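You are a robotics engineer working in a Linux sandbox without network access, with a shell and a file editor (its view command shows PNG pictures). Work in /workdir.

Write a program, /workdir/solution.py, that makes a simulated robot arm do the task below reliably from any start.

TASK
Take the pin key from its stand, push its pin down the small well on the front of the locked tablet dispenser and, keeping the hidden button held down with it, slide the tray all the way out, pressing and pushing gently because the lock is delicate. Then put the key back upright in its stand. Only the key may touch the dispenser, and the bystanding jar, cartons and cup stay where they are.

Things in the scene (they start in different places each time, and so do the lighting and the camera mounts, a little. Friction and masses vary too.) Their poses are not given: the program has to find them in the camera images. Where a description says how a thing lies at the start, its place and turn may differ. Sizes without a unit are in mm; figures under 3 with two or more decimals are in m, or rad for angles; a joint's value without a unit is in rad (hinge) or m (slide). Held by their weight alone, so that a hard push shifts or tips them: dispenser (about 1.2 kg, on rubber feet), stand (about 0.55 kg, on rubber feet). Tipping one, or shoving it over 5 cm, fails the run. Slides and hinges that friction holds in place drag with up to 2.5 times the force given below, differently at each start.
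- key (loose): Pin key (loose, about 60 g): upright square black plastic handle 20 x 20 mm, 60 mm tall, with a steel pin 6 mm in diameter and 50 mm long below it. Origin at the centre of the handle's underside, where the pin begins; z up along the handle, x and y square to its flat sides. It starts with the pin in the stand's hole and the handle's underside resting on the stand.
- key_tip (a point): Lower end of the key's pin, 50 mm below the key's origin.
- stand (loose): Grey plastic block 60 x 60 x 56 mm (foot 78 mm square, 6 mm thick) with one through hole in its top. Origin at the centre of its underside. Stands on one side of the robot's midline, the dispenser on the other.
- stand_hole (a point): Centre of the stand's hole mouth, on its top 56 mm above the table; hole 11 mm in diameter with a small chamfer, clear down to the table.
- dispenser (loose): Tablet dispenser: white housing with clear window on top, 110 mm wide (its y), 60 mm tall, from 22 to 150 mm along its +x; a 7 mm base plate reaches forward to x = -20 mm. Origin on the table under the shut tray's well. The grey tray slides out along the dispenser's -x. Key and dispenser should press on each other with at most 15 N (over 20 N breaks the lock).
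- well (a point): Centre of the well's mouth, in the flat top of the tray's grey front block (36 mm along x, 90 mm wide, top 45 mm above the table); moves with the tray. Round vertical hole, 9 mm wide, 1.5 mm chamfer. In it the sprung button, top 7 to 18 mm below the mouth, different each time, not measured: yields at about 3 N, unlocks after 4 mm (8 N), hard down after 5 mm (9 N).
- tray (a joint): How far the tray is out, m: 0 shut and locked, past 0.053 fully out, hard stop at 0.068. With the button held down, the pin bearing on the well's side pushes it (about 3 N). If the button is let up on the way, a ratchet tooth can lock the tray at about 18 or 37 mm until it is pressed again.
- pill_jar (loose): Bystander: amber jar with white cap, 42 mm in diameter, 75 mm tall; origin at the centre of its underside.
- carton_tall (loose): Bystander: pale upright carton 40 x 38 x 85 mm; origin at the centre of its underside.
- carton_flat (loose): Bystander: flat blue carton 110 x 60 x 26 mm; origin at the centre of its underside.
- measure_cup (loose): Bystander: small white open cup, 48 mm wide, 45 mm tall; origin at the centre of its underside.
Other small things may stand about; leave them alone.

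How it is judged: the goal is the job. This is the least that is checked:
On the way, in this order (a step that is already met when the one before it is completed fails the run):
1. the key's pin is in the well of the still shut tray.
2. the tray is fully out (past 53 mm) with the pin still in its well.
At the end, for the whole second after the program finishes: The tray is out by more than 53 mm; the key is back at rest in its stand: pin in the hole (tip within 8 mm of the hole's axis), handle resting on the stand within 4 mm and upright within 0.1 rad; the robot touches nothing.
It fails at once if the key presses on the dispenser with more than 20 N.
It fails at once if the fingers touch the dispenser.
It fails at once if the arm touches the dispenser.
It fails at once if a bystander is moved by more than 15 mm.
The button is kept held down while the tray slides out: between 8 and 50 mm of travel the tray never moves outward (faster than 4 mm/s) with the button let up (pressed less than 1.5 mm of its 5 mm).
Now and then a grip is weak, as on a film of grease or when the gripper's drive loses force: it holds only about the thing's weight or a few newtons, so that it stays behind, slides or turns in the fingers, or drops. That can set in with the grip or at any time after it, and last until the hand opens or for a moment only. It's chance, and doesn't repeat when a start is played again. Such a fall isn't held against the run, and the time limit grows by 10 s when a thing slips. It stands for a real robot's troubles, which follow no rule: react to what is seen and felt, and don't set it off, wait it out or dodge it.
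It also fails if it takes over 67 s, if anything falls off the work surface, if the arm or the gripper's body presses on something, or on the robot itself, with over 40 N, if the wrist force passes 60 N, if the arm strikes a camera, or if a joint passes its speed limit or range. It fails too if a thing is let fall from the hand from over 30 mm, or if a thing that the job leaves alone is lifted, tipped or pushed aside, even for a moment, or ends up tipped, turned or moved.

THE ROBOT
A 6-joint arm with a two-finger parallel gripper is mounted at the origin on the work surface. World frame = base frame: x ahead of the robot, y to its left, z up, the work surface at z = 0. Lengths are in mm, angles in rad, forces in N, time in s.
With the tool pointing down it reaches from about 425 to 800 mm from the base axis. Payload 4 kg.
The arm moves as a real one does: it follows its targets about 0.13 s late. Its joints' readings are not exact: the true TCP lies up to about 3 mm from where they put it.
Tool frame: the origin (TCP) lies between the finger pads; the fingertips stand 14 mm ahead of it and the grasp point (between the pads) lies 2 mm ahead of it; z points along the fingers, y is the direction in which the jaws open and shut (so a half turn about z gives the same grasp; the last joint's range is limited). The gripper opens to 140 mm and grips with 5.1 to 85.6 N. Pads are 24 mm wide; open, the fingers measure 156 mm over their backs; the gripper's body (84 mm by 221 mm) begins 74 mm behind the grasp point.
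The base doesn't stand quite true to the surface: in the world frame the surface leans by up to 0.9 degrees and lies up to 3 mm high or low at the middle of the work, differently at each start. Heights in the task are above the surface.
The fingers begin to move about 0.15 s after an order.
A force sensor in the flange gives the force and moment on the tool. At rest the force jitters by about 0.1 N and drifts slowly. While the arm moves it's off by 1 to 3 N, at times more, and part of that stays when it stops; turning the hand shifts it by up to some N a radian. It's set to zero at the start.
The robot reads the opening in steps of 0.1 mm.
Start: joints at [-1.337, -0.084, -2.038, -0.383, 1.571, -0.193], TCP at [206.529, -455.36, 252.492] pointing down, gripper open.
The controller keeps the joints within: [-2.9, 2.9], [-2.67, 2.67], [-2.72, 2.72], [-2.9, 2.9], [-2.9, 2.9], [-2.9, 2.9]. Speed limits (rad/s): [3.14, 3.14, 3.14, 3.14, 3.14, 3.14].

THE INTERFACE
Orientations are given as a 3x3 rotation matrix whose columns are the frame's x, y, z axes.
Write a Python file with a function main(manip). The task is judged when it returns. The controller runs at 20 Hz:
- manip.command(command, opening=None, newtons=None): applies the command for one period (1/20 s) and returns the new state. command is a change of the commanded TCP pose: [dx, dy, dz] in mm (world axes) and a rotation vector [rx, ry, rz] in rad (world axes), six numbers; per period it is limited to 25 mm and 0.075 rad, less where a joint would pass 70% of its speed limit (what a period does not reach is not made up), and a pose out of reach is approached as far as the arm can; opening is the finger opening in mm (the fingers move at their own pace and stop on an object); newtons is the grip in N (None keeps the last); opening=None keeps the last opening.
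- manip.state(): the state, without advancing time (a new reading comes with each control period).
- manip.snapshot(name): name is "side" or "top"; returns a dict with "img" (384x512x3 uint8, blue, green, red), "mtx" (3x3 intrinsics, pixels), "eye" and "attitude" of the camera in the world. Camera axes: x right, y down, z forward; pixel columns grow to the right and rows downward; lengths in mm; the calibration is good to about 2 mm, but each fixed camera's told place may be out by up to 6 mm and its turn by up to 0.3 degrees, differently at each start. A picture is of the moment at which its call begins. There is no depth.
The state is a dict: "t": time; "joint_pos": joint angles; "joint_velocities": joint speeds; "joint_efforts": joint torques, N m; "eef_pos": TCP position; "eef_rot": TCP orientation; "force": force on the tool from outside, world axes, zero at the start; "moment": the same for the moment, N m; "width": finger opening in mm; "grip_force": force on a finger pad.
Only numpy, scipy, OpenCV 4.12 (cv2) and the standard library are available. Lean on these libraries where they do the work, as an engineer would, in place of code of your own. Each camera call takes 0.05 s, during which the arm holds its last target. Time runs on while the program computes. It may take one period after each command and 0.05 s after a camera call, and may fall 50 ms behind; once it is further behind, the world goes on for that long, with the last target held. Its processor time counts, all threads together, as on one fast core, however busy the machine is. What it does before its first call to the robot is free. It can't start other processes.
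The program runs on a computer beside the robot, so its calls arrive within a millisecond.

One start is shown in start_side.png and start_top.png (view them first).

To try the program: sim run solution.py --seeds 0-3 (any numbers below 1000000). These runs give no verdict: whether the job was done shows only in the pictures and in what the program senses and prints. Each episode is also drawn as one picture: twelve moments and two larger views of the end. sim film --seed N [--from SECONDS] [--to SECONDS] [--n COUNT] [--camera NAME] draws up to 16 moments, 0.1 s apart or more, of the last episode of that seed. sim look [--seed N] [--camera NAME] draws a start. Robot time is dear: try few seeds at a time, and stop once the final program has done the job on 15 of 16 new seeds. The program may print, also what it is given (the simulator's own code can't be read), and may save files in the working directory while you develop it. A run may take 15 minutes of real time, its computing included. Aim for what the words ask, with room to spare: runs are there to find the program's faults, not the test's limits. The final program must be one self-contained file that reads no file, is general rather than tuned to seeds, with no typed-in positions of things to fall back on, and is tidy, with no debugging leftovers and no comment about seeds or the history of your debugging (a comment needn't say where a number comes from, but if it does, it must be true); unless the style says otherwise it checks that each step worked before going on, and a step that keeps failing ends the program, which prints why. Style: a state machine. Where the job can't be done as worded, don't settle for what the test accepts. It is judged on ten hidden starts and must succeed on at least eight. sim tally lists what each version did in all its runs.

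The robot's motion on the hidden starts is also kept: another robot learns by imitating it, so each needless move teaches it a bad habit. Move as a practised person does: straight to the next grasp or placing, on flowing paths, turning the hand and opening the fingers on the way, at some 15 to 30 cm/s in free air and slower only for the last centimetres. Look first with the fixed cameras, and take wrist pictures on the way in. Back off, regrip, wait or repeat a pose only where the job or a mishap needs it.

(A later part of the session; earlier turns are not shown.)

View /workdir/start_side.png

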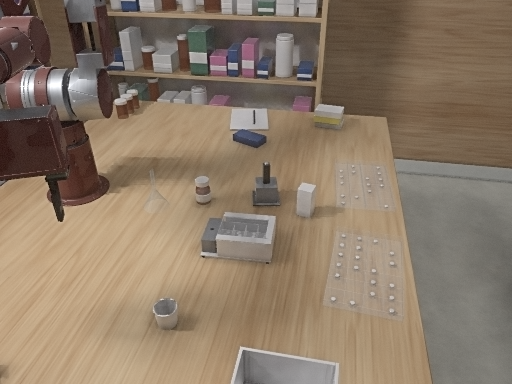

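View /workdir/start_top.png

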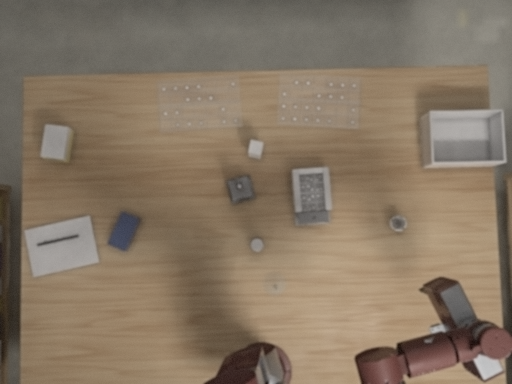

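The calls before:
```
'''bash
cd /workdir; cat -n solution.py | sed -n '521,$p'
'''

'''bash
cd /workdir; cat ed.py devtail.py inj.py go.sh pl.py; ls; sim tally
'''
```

```text
   521	
   522	        def free_rim(points):
   523	            """Not towards the forearm, nor where the wrist's side shows below the cap."""
   524	            spokes = (points[:, :2] - cap) / WRIST_CAP_RADIUS
   525	            return (spokes @ cap > -0.55 * np.linalg.norm(cap)) & (spokes @ aside > -70)
   526	
   527	        outline = Outline(shot, WRIST_CAP, scene.hand, 5, keep=free_rim)
   528	    before = scene.x.copy(), scene.cov.copy()
   529	    if scene.fit([outline])[0] < 0.45:
   530	        scene.x, scene.cov = before
   531	        return False
   532	    return True
   533	
   534	
   535	def key_scores(scene, shot, attitudes, origins, floor=-np.inf, blind=None):
   536	    """How well a picture shows the key at each of many poses: above zero if it is there.
   537	
   538	    Counts the outline of a dark handle and the thin line of the pin. Points below the
   539	    height `floor`, or where the image `blind` is set, count neither way.
   540	    """
   541	    image = np.sqrt(shot["img"])
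   542	    eyes = np.einsum("ni,nij->nj", scene.eye(shot) - origins, attitudes)
   543	
   544	    def trace(starts, ends, count):
   545	        """Pixels along segments of the key, the segments' normals, and a weight per pixel."""
   546	        world = [points @ attitudes.transpose(0, 2, 1) + origins[:, None] for points in (starts, ends)]
   547	        first, last = (scene.project(shot, points) for points in world)
   548	        share = (np.arange(count) + 0.5) / count
   549	        pixels = first[:, :, None] + share[:, None] * (last - first)[:, :, None]
   550	        heights = world[0][..., 2:] + share * (world[1] - world[0])[..., 2:]
   551	        length = np.linalg.norm(last - first, axis=2, keepdims=True)
   552	        weights = (heights > floor) * length / count
   553	        if blind is not None:
   554	            weights *= 1 - look_up(blind, pixels)[..., 0]
   555	        return pixels, ((last - first)[..., ::-1] * (1, -1) / length)[:, :, None], weights
   556	
   557	    def look_up(picture, pixels):
   558	        return sample(picture, pixels.reshape(len(pixels), -1, 2)).reshape(*pixels.shape[:-1], -1)
   559	
   560	    def strength(change, full):
   561	        return np.minimum(np.linalg.norm(change, axis=-1) / full, 1)
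   562	
   563	    score = 0
   564	    low, high = HANDLE.boxes[0]
   565	    centres = scene.project(shot, origins + HANDLE_HEIGHT / 2 * attitudes[:, :, 2])
   566	    edges = np.array(box_edges(low, high))
   567	    for group, count, worth in ((edges[8:], 20, 1.0), (edges[:8], 4, 1.5)):
   568	        middles = group.mean(1)
   569	        facing = (middles == low) & (eyes[:, None] < low) | (middles == high) & (eyes[:, None] > high)
   570	        pixels, normals, weights = trace(group[:, 0], group[:, 1], count)
   571	        normals = normals * np.sign(np.sum(normals * (pixels - centres[:, None, None]), -1, keepdims=True))
   572	        inside, outside = look_up(image, pixels - 0.8 * normals), look_up(image, pixels + 0.8 * normals)
   573	        found = (inside.mean(-1) < 0.45) * strength(np.maximum(outside - inside, 0), 0.22)
   574	        score += worth * np.sum((facing.sum(2) == 1)[..., None] * weights * (found - 0.35), axis=(1, 2))
   575	
   576	    count = 20
   577	    pixels, normals, weights = trace(np.zeros((1, 3)), -PIN_LENGTH * UP[None], count)
   578	    behind_handle = high[0] * eyes[:, 2] / abs(eyes[:, :2]).max(1)
   579	    weights *= (np.arange(count) * PIN_LENGTH / count > behind_handle[:, None] + 1)[:, None]
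   580	    left, right = (look_up(image, pixels) - look_up(image, pixels + side * normals) for side in (-2.5, 2.5))
   581	    ridge = np.where(left * right > 0, np.minimum(abs(left), abs(right)), 0)
   582	    return score + np.sum(weights * (strength(ridge, 0.08) - 0.3), axis=(1, 2))
   583	
   584	
   585	def locate_held_key(scene, shot, floor=-np.inf):
   586	    """See whether the key has slid or turned in the fingers, and follow it if so.
   587	
   588	    What is below the height `floor` counts as hidden. Returns whether the key has moved.
   589	    """
   590	    hand = scene.hand(shot["state"])
   591	    across, along, pitch = scene["grip"]
   592	    slides, turns = (grid.ravel() for grid in np.meshgrid(np.arange(-14, 18) * 2.0, np.arange(-10, 11) * 0.04))
   593	    turned = hand[0] @ Rotation.from_rotvec(np.outer(pitch + turns, (0, 1, 0))).as_matrix()
   594	    origins = hand[1] + across * turned[:, :, 0] + (along + slides)[:, None] * turned[:, :, 2]
   595	    fingers = silhouette(scene, shot, [SHUT_FINGERS], hand)
   596	    scores = key_scores(scene, shot, turned @ FLIP, origins, floor, fingers)
   597	    unmoved = scores[(slides >= -4) & (slides <= 2) & (abs(turns) < 0.05)].max()
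   598	    scores -= 50 * abs(turns)
   599	    best = np.argmax(scores)
   600	    if scores[best] < unmoved + 3.0:
   601	        return False
   602	    scene.reset("grip", (across, along + slides[best], pitch + turns[best]), [1.0, 3.0, 0.02])
   603	    covers = [(SHUT_FINGERS, scene.hand)]
   604	    scene.fit([Outline(shot, HANDLE, scene.held_key, 1, covers),
   605	               Line(shot, PIN, scene.held_key, 1, covers, lambda points: points[:, 2] > floor)])
   606	    return True
   607	
   608	
   609	def key_is_seated(scene, side):
   610	    """Whether the side picture shows the key at rest in its stand; if so, refine its place."""
   611	    hole = scene.stand_hole()
   612	    x, y, yaw = (grid.ravel() for grid in np.meshgrid([-2, 0, 2], [0], [-0.3, 0, 0.3]))
   613	    attitudes = hole[0] @ Rotation.from_rotvec(np.outer(yaw, UP)).as_matrix()
   614	    origins = place(hole, np.column_stack([x, y, 0 * x]))
   615	    scores = key_scores(scene, side, attitudes, origins, floor=hole[1][2] - 1)
   616	    if scores.max() < 8:
   617	        return False
   618	    scene.reset("seat", 0, [1.5, 1.5, 0.15])
   619	    return scene.fit([Outline(side, HANDLE, scene.seated_key, 1.5)])[0] > 0.5
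   620	
   621	
   622	def key_is_in_well(scene, side, depth):
   623	    """Look for the key left leaning in the well, its tip `depth` below the mouth."""
   624	    well = scene.well()
   625	    tilts = np.mgrid[-15:16, -15:16, 0:1].reshape(3, -1).T * 0.03
   626	    attitudes = well[0] @ Rotation.from_rotvec(tilts).as_matrix()
   627	    pivot = place(well, -depth / 2 * UP)
   628	    origins = pivot + (PIN_LENGTH - depth / 2) * attitudes[:, :, 2]
   629	    scores = key_scores(scene, side, attitudes, origins, floor=well[1][2])
   630	    best = np.argmax(scores)
   631	    if scores[best] < 10:
   632	        return False
   633	    scene.stray_attitude = attitudes[best]
   634	    tip = origins[best] - PIN_LENGTH * attitudes[best, :, 2]
   635	    scene.reset("stray", (*tip, 0, 0, 0), [0.7, 0.7, 1.5, 0.05, 0.05, 0.15])
   636	    scene.fit([Outline(side, HANDLE, scene.stray_key, 1), Spot(side, scene.stray_key, HANDLE_HEIGHT * UP, 1)])
   637	    return True
   638	
   639	
   640	def key_is_on_table(scene, top, side, first_top):
   641	    """Look for the key lying on the table: a dark bar that was not there at first."""
   642	    half = HANDLE_WIDTH / 2
   643	    darkening = TableMap(scene, first_top, half).brightness - TableMap(scene, top, half).brightness
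   644	    darkening = cv2.morphologyEx(darkening, cv2.MORPH_TOPHAT, np.ones((15, 15)))
   645	    _, _, stats, centres = cv2.connectedComponentsWithStats((darkening > 0.45).astype(np.uint8))
   646	    areas = stats[:, cv2.CC_STAT_AREA] * TableMap.CELL ** 2
   647	    dx, dy, headings = np.mgrid[-3:4:3, -3:4:3, 0:2 * np.pi:0.07].reshape(3, -1)
   648	    lying = Rotation.from_euler("yz", [(np.pi / 2, heading) for heading in headings]).as_matrix()
   649	    best_score = 22
   650	    for centre in centres[(areas > 500) & (areas < 2600)]:
   651	        x, y = TableMap.CORNER + TableMap.CELL * centre[::-1]
   652	        table = scene.on_table(x, y, 0)
   653	        attitudes = table[0] @ lying
   654	        origins = place(table, np.column_stack([dx, dy, half + 0 * dx])) - HANDLE_HEIGHT / 2 * attitudes[:, :, 2]
   655	        scores = sum(key_scores(scene, shot, attitudes, origins) for shot in (top, side))
   656	        if scores.max() > best_score:
   657	            best_score, best = scores.max(), np.argmax(scores)
   658	            scene.stray_attitude = attitudes[best]
   659	            tip = origins[best] - PIN_LENGTH * attitudes[best, :, 2]
   660	            scene.reset("stray", (*tip, 0, 0, 0), [5, 5, 0.7, 0.1, 0.005, 0.005])
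   661	    if best_score == 22:
   662	        return False
   663	    scene.fit([kind(shot, shape, scene.stray_key, 1.5)
   664	               for shot in (top, side) for kind, shape in ((Outline, WHOLE_HANDLE), (Line, PIN))])
   665	    return True
   666	
   667	
   668	# ---------------------------------------------------------------- motion
   669	
   670	PERIOD = 0.05
   671	CRUISE = 290.0            # mm/s in free air
   672	RAMP = 0.5                # s to reach that speed
   673	
   674	
   675	def progress(time, duration):
   676	    """Share of a stroke done: the speed rises and falls smoothly, and is level in between."""
   677	    ramp = min(RAMP, duration / 2)
   678	
   679	    def run_up(t):
   680	        rising = np.clip(t, 0, ramp)
   681	        return rising / 2 - ramp / (2 * np.pi) * np.sin(np.pi * rising / ramp) + max(t - ramp, 0)
   682	
   683	    return (run_up(time) - run_up(time - duration + ramp)) / (duration - ramp)
   684	
   685	
   686	class Arm:
   687	    """Moves the hand by smooth strokes, which overlap into flowing paths.
   688	
   689	    A pose here is six numbers: the TCP's position and a rotation vector from JAWS_ALONG_X.
   690	    """
   691	
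   692	    def __init__(self, manip):
   693	        self.manip = manip
   694	        self.state = manip.state()
   695	        self.target = self.pose()
   696	        self.goal = self.target.copy()
   697	        self.recent = deque([self.target.copy()] * 4, maxlen=4)
   698	        self.loads = deque([self.raw_load()], maxlen=4)
   699	        self.zero = self.raw_load()
   700	        self.strokes = []
   701	        self.clock = 0.0
   702	        self.opening = self.newtons = None
   703	
   704	    @staticmethod
   705	    def as_pose(attitude, position):
   706	        return np.concatenate([position, rotation_vector(attitude @ JAWS_ALONG_X.T)])
   707	
   708	    def pose(self):
   709	        return self.as_pose(self.state["eef_rot"], self.state["eef_pos"])
   710	
   711	    def raw_load(self):
   712	        return np.concatenate([self.state["force"], 1000 * self.state["moment"]])
   713	
   714	    def tare(self):
   715	        self.zero = np.mean(self.loads, axis=0)
   716	
   717	    def force(self, point):
   718	        """The force on the tool if it acts at `point`. Its level part is read from the moment,
   719	        which is the steadier signal."""
   720	        _, _, upward, moment_x, moment_y, _ = self.raw_load() - self.zero
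   721	        x, y, z = point - (self.state["eef_pos"] - FLANGE * self.state["eef_rot"][:, 2])
   722	        return np.array([(moment_y + x * upward) / z, (y * upward - moment_x) / z, upward])
   723	
   724	    def step(self, shift=(0, 0, 0)):
   725	        """Advance the strokes by one period, plus a direct shift."""
   726	        change = np.concatenate([shift, np.zeros(3)])
   727	        self.goal += change
   728	        for start, duration, path in self.strokes:
   729	            change += (path(progress(self.clock + PERIOD - start, duration))
   730	                       - path(progress(self.clock - start, duration)))
   731	        self.clock += PERIOD
   732	        self.strokes = [s for s in self.strokes if s[0] + s[1] > self.clock + 1e-9]
   733	        turn = rotation_vector(rotation(self.target[3:] + change[3:]) @ rotation(self.target[3:]).T)
   734	        self.target += change
   735	        self.state = self.manip.command(np.concatenate([change[:3], turn]), self.opening, self.newtons)
   736	        self.recent.append(self.target.copy())
   737	        self.loads.append(self.raw_load())
   738	
   739	    def look(self, name):
   740	        shot = prepare(self.manip.snapshot(name), name, self.state)
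   741	        self.state = self.manip.state()
   742	        self.recent.append(self.target.copy())
   743	        return shot
   744	
   745	    def stroke(self, goal, duration=None, delay=0.0, arc=False):
   746	        """Add a stroke from the present goal to a new one; an arc swings round the base.
   747	        Returns the time from now at which it ends."""
   748	        change = goal - self.goal
   749	        first, last = complex(*self.goal[:2]), complex(*goal[:2])
   750	
   751	        def path(u):
   752	            point = u * change
   753	            if arc:
   754	                swung = first * (last / first) ** u - first
   755	                point[:2] = swung.real, swung.imag
   756	            return point
   757	
   758	        if duration is None:
   759	            length = np.linalg.norm(np.diff([path(u)[:3] for u in np.linspace(0, 1, 9)], axis=0), axis=1).sum()
   760	            duration = RAMP + max(length / CRUISE, np.linalg.norm(change[3:]) / 0.9)
   761	        self.strokes.append((self.clock + delay, duration, path))
   762	        self.goal = goal.copy()
   763	        return delay + duration
   764	
   765	    def remaining(self):
   766	        return max([start + duration - self.clock for start, duration, _ in self.strokes], default=0.0)
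   767	
   768	    def halt(self, braking=0.0):
   769	        """Drop the strokes: at once, or slowing down over `braking` seconds."""
   770	        speed = self.recent[-1] - self.recent[-2]
   771	        self.strokes = []
   772	        self.goal = self.target.copy()
   773	        for share in np.linspace(1, 0, round(braking / PERIOD) + 1)[1:]:
   774	            self.step(share * speed[:3])
   775	
   776	    def trim(self):
   777	        """Align the book-kept target with the arm's reading, allowing for its lag. Free air only."""
   778	        error = self.pose() - (0.7 * self.recent[-3] + 0.3 * self.recent[-4])
   779	        for pose in (self.target, self.goal, *self.recent):
   780	            pose += error
   781	
   782	
   783	# ---------------------------------------------------------------- the job
   784	
   785	GRASP_HEIGHT = 38.0       # TCP above the handle's underside
   786	OPEN = 52.0
   787	GRIP = 40.0               # N
   788	CARRY_HEIGHT = 115.0      # of the pin's tip, clear of everything on the table
   789	HOVER = 22.0              # tip above a hole as the swing ends
   790	FEEL_SPEED = 9.0          # mm/s where the pin may meet something hard
   791	PRESS = 8.4               # N that holds the button down
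   792	LET_UP = 4.5              # N below which the button is coming up
   793	MAX_PUSH = 10.5           # N along the tray
   794	TRAY_GOAL = 62.0
   795	TRAY_OUT = 56.0
   796	SLACK = 1.5               # the pin's play in the well
< truncated lines 277-464 >
...)
   985	        arm.tare()
   986	        arm.stroke(self.at_key(), 0.75)
   987	        while arm.remaining() > 0:
   988	            arm.step()
   989	            if arm.force(arm.state["eef_pos"])[2] > 7:
   990	                arm.halt()
   991	                return self.retry("the fingers met something on the way down", self.find_key)
   992	        return self.grasp
   993	
   994	    def grasp(self):
   995	        arm, scene = self.arm, self.scene
   996	        arm.opening = 0.0
   997	        arm.step()
   998	        arm.trim()
   999	        arm.stroke(self.at_key(), 0.15)
  1000	        if not self.shut_fingers():
  1001	            return self.retry("the fingers did not close on the handle", self.find_key)
  1002	        if self.grip_is_giving():
  1003	            self.ease_fingers()
  1004	            return self.retry("the grip is weak", self.grasp)
  1005	
  1006	        def grip():
  1007	            hand, key = scene.hand(arm.state), self.key()
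  1008	            axis = -key[0][:, 2] @ hand[0]
  1009	            pitch = np.arctan2(axis[0], axis[2])
  1010	            across, _, along = local(hand, key[1]) @ rotation((0, pitch, 0))
  1011	            return np.array([across, along, pitch])
  1012	
  1013	        scene.derive("grip", grip, [0.3, 0.2, 0.003])
  1014	        self.unsure = bool(self.failures)
  1015	        self.to_stand = self.tray_out or self.grip_pitch != 0
  1016	        return self.carry
  1017	
  1018	    def carry(self):
  1019	        """Draw the pin out and swing it over the next hole, in one flowing move."""
  1020	        arm, scene = self.arm, self.scene
  1021	        above = self.over_hole(CARRY_HEIGHT - self.hole()[1][2])
  1022	        axis = scene.held_key(arm.state)[0][:, 2]
  1023	        rise = max(above[2] - arm.goal[2], 0) * (axis / axis[2] if axis[2] > 0.8 else UP)
  1024	        lifted = arm.stroke(shifted(arm.goal, rise), 0.55 + rise[2] / CRUISE)
  1025	        arrival = arm.stroke(above, delay=0.6 * lifted, arc=True)
  1026	        arm.stroke(self.over_hole(HOVER), 0.7, delay=arrival - 0.45)
  1027	        self.follow(until=0.3, step=self.carry_step)
  1028	        scene.loosen("arm", [0.7, 0.7, 0.7, 0.001, 0.001, 0.001])
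  1029	        if not self.grip_pitch:
  1030	            top = arm.look("top")
  1031	            register_hand(scene, top)
  1032	            if not self.to_stand:
  1033	                scene.fit([Spot(top, scene.stand_hole, np.zeros(3), -1)])
  1034	            self.carry_step()
  1035	        return self.aim
  1036	
  1037	    def aim(self):
  1038	        """Look at the key over the hole, and bring its tip down to the mouth."""
  1039	        arm = self.arm
  1040	        expected = self.scene["grip"][1]
  1041	        self.see_held_key()
  1042	        arm.trim()
  1043	        clearance = 3.0
  1044	        if self.unsure:
  1045	            arm.halt()
  1046	            clearance = 8.0 + max(expected - self.scene["grip"][1], 0)
  1047	        arm.stroke(self.over_hole(clearance), 0.5)
  1048	        self.follow(until=0.1, step=self.carry_step)
  1049	        return self.enter
  1050	
  1051	    def enter(self):
  1052	        """Feel the pin through the hole's mouth, until it sinks freely."""
  1053	        arm = self.arm
  1054	        arm.tare()
  1055	        while self.depth() < 5.0:
  1056	            if self.tip_force()[2] > 2.0:
  1057	                return self.search
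  1058	            steering = self.depth() < 0 and not arm.strokes
  1059	            self.sink(FEEL_SPEED, -0.15 * steering * self.hole()[0] @ (self.tip_offset() * (1, 1, 0)))
  1060	        return self.entered()
  1061	
  1062	    def search(self):
  1063	        """The pin has landed beside the hole: stroke it lightly over the surface until it drops in."""
  1064	        arm, scene = self.arm, self.scene
  1065	        self.unsure = True
  1066	        waypoints = deque(np.array(point) for point in SEARCH)
  1067	        depths = deque([self.depth() - 0.2] * 4 + [self.depth()], maxlen=5)
  1068	        surface = resting = depths[-1]
  1069	        deadline, walled = arm.clock + 12, 0
  1070	        while depths[-1] < resting + 2.5:
  1071	            force = self.tip_force()
  1072	            support, pressure, sideways = force[2], 3.0, np.zeros(3)
  1073	            dipping = depths[-1] - depths[0] > 0.15 and depths[-1] < surface + 2.0
  1074	            if support > 1.0:
  1075	                resting = depths[-1]
  1076	            if np.linalg.norm(force[:2]) > 0.6 * support + 0.3:     # against the chamfer or the wall
  1077	                pressure, walled = 5.0, walled + 1
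  1078	            elif support > 1.2 and not dipping:
  1079	                way = waypoints[0] - self.hole()[0] @ (self.tip_offset() * (1, 1, 0))
  1080	                sideways = 0.4 * way / np.linalg.norm(way)
  1081	                if np.linalg.norm(way) < 1.0:
  1082	                    waypoints.popleft()
  1083	            if walled > 50:                                         # it was in the hole all along
  1084	                return self.entered()
  1085	            if arm.clock > deadline or not waypoints or depths[-1] > surface + 14:
  1086	                return self.aim_again("the pin does not find the hole")
  1087	            self.sink(FEEL_SPEED if support < 0.8 else np.clip(pressure - support, -4, 2), sideways)
  1088	            depths.append(self.depth())
  1089	        # The last support came from the chamfer, 1 mm down: any more, and the key is shorter than thought.
  1090	        scene.reset("grip", scene["grip"] - (0, resting - 1.0, 0), [1.5, 1.5, 0.02])
  1091	        return self.entered()
  1092	
  1093	    def aim_again(self, reason):
  1094	        self.arm.stroke(self.over_hole(HOVER), 0.6)
  1095	        self.follow(step=self.carry_step)
  1096	        self.unsure = True
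  1097	        return self.retry(reason, self.aim)
  1098	
  1099	    def entered(self):
  1100	        """The pin is in the hole, which tells where its tip is. Returns the next state."""
  1101	        if self.unsure:
  1102	            self.scene.loosen("grip", [1.0, 0.0, 0.01])
  1103	            self.scene.constrain(lambda: self.tip_offset()[:2], 1.0)
  1104	        self.arm.trim()
  1105	        if self.to_stand:
  1106	            return self.seat
  1107	        self.button_top = None
  1108	        return self.press
  1109	
  1110	    def press(self):
  1111	        """Push the pin on down until the button is hard down."""
  1112	        strongest = 0.0
  1113	        while True:
  1114	            support, depth = self.tip_force()[2], self.depth()
  1115	            strongest = max(strongest, support)
  1116	            if self.button_top is None and support > 1.8:
  1117	                self.button_top = depth
  1118	            if self.button_top is None:
  1119	                slipping = depth > 21
  1120	            else:
  1121	                pressed = depth - self.button_top
  1122	                slipping = pressed > 7.5 or support < strongest - 3 or self.grip_is_giving()
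  1123	                if support > self.press_force + (0.0 if pressed > 4.0 else 1.2):
  1124	                    if pressed > 2.5:
  1125	                        return self.slide
  1126	                    return self.aim_again("the pin is not on the button")
  1127	            if slipping:
  1128	                return self.retry("the key slips as it presses", self.regrip)
  1129	            self.sink(np.interp(support, [1.5, 3.5, 6.0, 7.5], [15.0, 9.0, 6.0, 3.0]))
  1130	
  1131	    def slide(self):
  1132	        """Draw the tray out, keeping the button down."""
  1133	        arm, scene = self.arm, self.scene
  1134	        inward, sideways, normal = scene.dispenser()[0].T
  1135	        start, hold = self.tip_offset()[0] - scene["travel"][0], self.depth() + 0.3
  1136	        speed, deadline = 0.0, arm.clock + 12
  1137	        while True:
  1138	            self.note_travel()
  1139	            left = TRAY_GOAL - scene["travel"][0]
  1140	            force = self.tip_force()
  1141	            drag, support = force @ inward, force[2]
  1142	            if left < 0.5 or (drag > MAX_PUSH and scene["travel"][0] > TRAY_OUT):
  1143	                return self.check_tray
  1144	            if support < LET_UP or self.depth() > hold + 2.5 or self.grip_is_giving():
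  1145	                return self.retry("the key slips as the tray slides", self.regrip)
  1146	            if drag > MAX_PUSH or arm.clock > deadline:
  1147	                self.unload()
  1148	                self.follow(step=self.carry_step)
  1149	                self.press_force = min(self.press_force + 0.8, 10.5)
  1150	                return self.retry("the tray is locked", self.press)
  1151	            moved = start - self.tip_offset()[0] + scene["travel"][0]
  1152	            speed = min(speed + 2.0, 7.0 if moved < 3 else 25.0, 4 * left + 2,
  1153	                        8 * (MAX_PUSH + 0.5 - drag), 10 * (support - LET_UP))
  1154	            lower = 0.04 * (self.press_force - support) + 0.15 * (hold - self.depth())
  1155	            self.carry_step(-inward * speed * PERIOD + sideways * (self.give() @ sideways)
  1156	                            - normal * np.clip(lower, -0.15, 0.15))
  1157	
  1158	    def check_tray(self):
  1159	        """See that the tray is out, and ease off."""
  1160	        seen = self.see_tray(self.arm.look("side"))
  1161	        travel = self.scene["travel"][0]
  1162	        print(f"         the tray is {travel:.0f} mm out")
  1163	        if not seen or travel < TRAY_OUT:
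  1164	            return self.retry("the tray is not seen fully out", self.regrip)
  1165	        self.tray_out = self.to_stand = True
  1166	        self.unload()
  1167	        self.follow(until=0.1, step=self.carry_step)
  1168	        return self.carry
  1169	
  1170	    def seat(self):
  1171	        """Lower the key until its handle rests on the stand."""
  1172	        speed = FEEL_SPEED
  1173	        margin = 5.0 if self.unsure else 1.0
  1174	        while self.tip_force()[2] < 2.0 and (left := PIN_LENGTH - self.depth()) > -4:
  1175	            fastest = FEEL_SPEED if self.unsure and self.depth() < 12 else 80
  1176	            speed = min(speed + 15, np.clip(3.5 * (left - margin), 5, fastest))
  1177	            self.sink(speed)
  1178	        self.unload()
  1179	        if abs(self.depth() - PIN_LENGTH) > 3.5:
  1180	            self.see_held_key(floor=self.hole()[1][2])
  1181	            if self.depth() < PIN_LENGTH - 6:
  1182	                self.follow(step=self.carry_step)
  1183	                return self.retry("the key does not go right down in its stand", self.search)
  1184	        return self.release
  1185	
  1186	    def release(self):
  1187	        """Let go, rise clear, and see that the key stands."""
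  1188	        arm = self.arm
  1189	        arm.opening = OPEN
  1190	        for _ in range(20):
  1191	            arm.step()
  1192	            if arm.state["width"] > self.grip_width + 4:
  1193	                break
  1194	        arm.stroke(shifted(arm.goal, 70 * UP), 0.75)
  1195	        self.follow()
  1196	        if not key_is_seated(self.scene, arm.look("side")):
  1197	            return self.retry("the key is not seen in its stand", self.find_key)
  1198	        self.key, self.grip_pitch = self.scene.seated_key, 0.0
  1199	        return None if self.tray_out else self.reach
  1200	
  1201	    def regrip(self):
  1202	        """Take a fresh hold of the key where it stands in the well, or failing that in its stand."""
  1203	        scene = self.scene
  1204	        self.unload()
  1205	        self.follow(step=self.carry_step)
  1206	        for _ in range(25):
  1207	            if self.tip_force()[2] < 3.5:
  1208	                break
  1209	            self.sink(-8.0)
  1210	        self.see_tray(self.see_held_key(floor=scene.well()[1][2]))
  1211	        self.unsure = True
  1212	        _, along, pitch = scene["grip"]
  1213	        if self.depth() < 4 or along < FINGERTIP + 6 or abs(pitch) > 0.15:
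  1214	            self.to_stand = True
  1215	            return self.retry("the key sits badly in the fingers", self.carry)
  1216	        self.ease_fingers()
  1217	        if not self.shut_fingers():
  1218	            raise KeyLost
  1219	        return self.entered()
  1220	
  1221	    def find_key(self):
  1222	        """Rise clear and look for the key: in its stand, in the well, or on the table."""
  1223	        arm, scene = self.arm, self.scene
  1224	        arm.opening = OPEN
  1225	        level = np.concatenate([arm.goal[:2], [max(arm.goal[2], CARRY_HEIGHT + 70)], [0, 0, arm.goal[5]]])
  1226	        arm.stroke(level, 0.9)
  1227	        self.follow()
  1228	        side = arm.look("side")
  1229	        self.key, self.grip_pitch = scene.stray_key, 0.0
  1230	        if key_is_seated(scene, side):
  1231	            self.key = scene.seated_key
  1232	            return None if self.tray_out else self.reach
  1233	        if key_is_in_well(scene, side, 12.5 if self.button_top is None else self.button_top):
  1234	            return self.reach
  1235	        for swing in (-0.6, 1.2):
  1236	            turn = rotation(swing * UP)
  1237	            arm.stroke(np.concatenate([turn @ arm.goal[:3], arm.goal[3:] + swing * UP]), arc=True)
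  1238	            self.follow()
  1239	            if key_is_on_table(scene, arm.look("top"), arm.look("side"), self.first_top):
  1240	                return self.plan_pickup
  1241	        raise TaskError("the key is nowhere to be seen")
  1242	
  1243	    def plan_pickup(self):
  1244	        """Take the lying key at a slant, so that the hand can stand it in its stand."""
  1245	        scene = self.scene
  1246	        point = place(scene.stray_key(), GRASP_HEIGHT * UP)
  1247	        x, y, _ = local(scene.dispenser(), point)
  1248	        if -45 - scene["travel"][0] < x < 175 and abs(y) < 80:
  1249	            raise TaskError("the key lies too near the dispenser for the fingers")
  1250	        options = []
  1251	        for sign in (1, -1):
  1252	            attitude = scene.stray_key()[0] @ rotation(sign * np.pi / 2 * UP)
  1253	            for pitch in (np.pi / 3, -np.pi / 3):
  1254	                hand = attitude @ JAWS_ALONG_X @ rotation((0, -pitch, 0))
  1255	                if hand[2, 2] < -0.5:
  1256	                    options.append((np.linalg.norm(Arm.as_pose(hand, point)[3:]), pitch, attitude))
  1257	        _, self.grip_pitch, scene.stray_attitude = min(options, key=lambda option: option[0])
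  1258	        scene.reset("stray", (*scene["stray"][:3], 0, 0, 0), [1.5, 1.5, 0.7, 0.01, 0.01, 0.01])
  1259	        return self.reach
  1260	
  1261	
  1262	def main(manip):
  1263	    try:
  1264	        Job(manip).run()
  1265	        print("done: the tray is out and the key is back in its stand")
  1266	    except TaskError as error:
  1267	        print(f"stopped: {error}")
```

```text
s=open('solution.py').read()
def rep(a,b):
    global s
    assert s.count(a)==1,(s.count(a),a); s=s.replace(a,b)
def between(a,b,new):
    global s
    i=s.index(a); j=s.index(b,i) if b else len(s); s=s[:i]+new+s[j:]
def save(): open('solution.py','w').write(s)

import pickle as _pk, time as _tm, traceback as _tb
def main(m):
    np.set_printoptions(precision=2,suppress=True,linewidth=170)
    log=[];shots=[];tag=['']
    class M:
        def state(s): return m.state()
        def command(s,c,o=None,n=None):
            c,o,n=inject(job,tag[0],c,o,n)
            st=m.command(c,o,n); log.append((tag[0],job.arm.target.copy(),st,job.tip_force(),job.scene.x.copy())); return st
        def snapshot(s,n):
            st=m.state(); r=m.snapshot(n); shots.append((tag[0],n,st,r,job.scene.x.copy(),job.scene.cov.copy())); return r
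    job=Job(M()); out=[]
    import builtins
    def pr(*a):
        t=' '.join(str(x) for x in a)
        if ' s  ' in t:
            tag[0]=t.split()[-1]; t='%s@%s'%(tag[0],t.split()[0])
            if tag[0] in('enter',): t+=str(job.scene['grip']*[1,1,100])
            if tag[0] in('slide','release'): t+=' d=%.1f'%job.depth()
        else: t='\n  >>'+t.strip()+'\n'
        out.append(t)
    globals()['print']=pr
    try: job.run(); out.append('DONE')
    except TaskError as e: out.append('STOPPED '+str(e))
    except Exception: out.append(_tb.format_exc())
    for tg in ('enter','press','slide','seat'):
        F=np.array([l[3] for l in log if l[0]==tg]).reshape(-1,3)
        if len(F): out.append('%s:lat%.1f,z%.1f..%.1f'%(tg,np.linalg.norm(F[:,:2],axis=1).max(),F[:,2].min(),F[:,2].max()))
    i=int(shots[0][3]['eye'][2]*1000)
    builtins.print(i,' '.join(out))
    _pk.dump((log,shots),open('d/r_%d.pkl'%i,'wb'))
def inject(job,tag,c,o,n): return c,o,n
ST={'t0':None,'done':False}
def inject(job,tag,c,o,n):
    t=job.arm.state['t']; sc=job.scene; st=job.arm.state
    if ST['done']: return c,o,n
    tipz=sc.tip(st)[2]
    trig={'stay_stand':tag=='carry','drop':tag=='carry' and tipz>100 and abs(st['eef_pos'][1])<60,
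      'drop_back':tag=='carry' and job.tray_out and tipz>100 and abs(st['eef_pos'][1])<40,
      'slide_down':tag=='carry' and tipz>100 and abs(st['eef_pos'][1])<60,
      'press':tag=='press' and job.depth()>7,'slide':tag=='slide' and sc['travel'][0]>25,
      'stay_well':tag=='carry' and job.tray_out,'seat':tag=='seat' and job.depth()>20}[MODE]
    if ST['t0'] is None and trig: ST['t0']=t
    if ST['t0'] is None: return c,o,n
    dur={'stay_stand':.7,'drop':.2,'drop_back':.2,'slide_down':.04,'press':30,'slide':30,'stay_well':.7,'seat':.2}[MODE]
    if t-ST['t0']>dur or (o or 0)>1: ST['done']=True; return c,o,n
    return c,job.grip_width+{'press':.15,'slide':.15,'slide_down':.6,'stay_well':.5}.get(MODE,1.5),n
(cat solution.py devtail.py inj.py; echo "MODE='$1'") > dev_$1.py; echo "== $1"; sim run dev_$1.py --seeds $2 | grep -v '^1 run' | sed 's/  peaks.*{/  {/' | tr -s '\n ' ; rm dev_$1.py
from common import *
import sys,solution as S
np.set_printoptions(precision=1,suppress=True,linewidth=170)
i=int(sys.argv[1]); log,sh=pickle.load(open('d/r_%d.pkl'%(IDS[i] if i<100 else i),'rb'))
a,b,c=map(float,sys.argv[2:5])
for j in [j for j,l in enumerate(log[:-1]) if a<=l[2]['t']<=b][::int(c)]:
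    t,T,s,F,x=log[j]; sc=S.Scene(); sc.x=x; tip=sc.tip(s)
    o=min((S.local(h,tip) for h in (sc.well(),sc.stand_hole())),key=np.linalg.norm)
    print(t,'%.2f'%s['t'],'z%.1f'%s['eef_pos'][2],o,'e',s['eef_pos']-T[:3],'F',log[j+1][3],round(s['width'],1),round(s['grip_force']),sc['grip']*[1,1,100],sc['travel'])
an.py
c.py
cal.py
common.py
d
dev.py
devtail.py
e1.py
e1_body.py
ed.py
go.sh
grab.py
hand.py
inj.py
k.py
k2.py
ks.py
mk.py
motion.py
old
pics
pl.py
probe.py
r.py
rp.py
rp2.py
solution.py
start_side.png
start_top.png
t1.py
t2.py
t3.py
t4.py
t5.py
tr
v5.py
v6.py
vision.py
vk.py
vk2.py
z.py
versions 1-3: 16 runs
version 4, e1.py: 2 runs, on seeds 2-3; peak wrist force 14 N, highest fall 0 mm, largest shift of a thing to be left alone 0 mm
version 5, dev.py: 4 runs, on seeds 0-3; peak wrist force 60 N, highest fall 8 mm, largest shift of a thing to be left alone 0 mm
version 6, dev.py: 6 runs, on seeds 0-5; peak wrist force 19 N, highest fall 0 mm, largest shift of a thing to be left alone 0 mm
version 7, dev.py: 6 runs, on seeds 1,5-9; peak wrist force 16 N, highest fall 27 mm, largest shift of a thing to be left alone 36 mm
version 8, dev.py: 8 runs, on seeds 10-17; peak wrist force 35 N, highest fall 0 mm, largest shift of a thing to be left alone 0 mm
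version 9, dev.py: 2 runs, on seeds 14-15; peak wrist force 11 N, highest fall 0 mm, largest shift of a thing to be left alone 0 mm
version 10, dev_stay_stand.py: 1 runs, on seeds 10; peak wrist force 11 N, highest fall 0 mm, largest shift of a thing to be left alone 0 mm
version 11, dev_press.py: 1 runs, on seeds 11; peak wrist force 11 N, highest fall 0 mm, largest shift of a thing to be left alone 0 mm
version 12, dev_slide.py: 1 runs, on seeds 12; peak wrist force 11 N, highest fall 0 mm, largest shift of a thing to be left alone 0 mm
version 13, dev_stay_well.py: 1 runs, on seeds 13; peak wrist force 12 N, highest fall 45 mm, largest shift of a thing to be left alone 0 mm
version 14, dev_drop.py: 1 runs, on seeds 16; peak wrist force 3 N, highest fall 75 mm, largest shift of a thing to be left alone 0 mm
version 15, dev_slide_down.py: 1 runs, on seeds 17; peak wrist force 11 N, highest fall 0 mm, largest shift of a thing to be left alone 0 mm
The program as it stands hasn't run.
```

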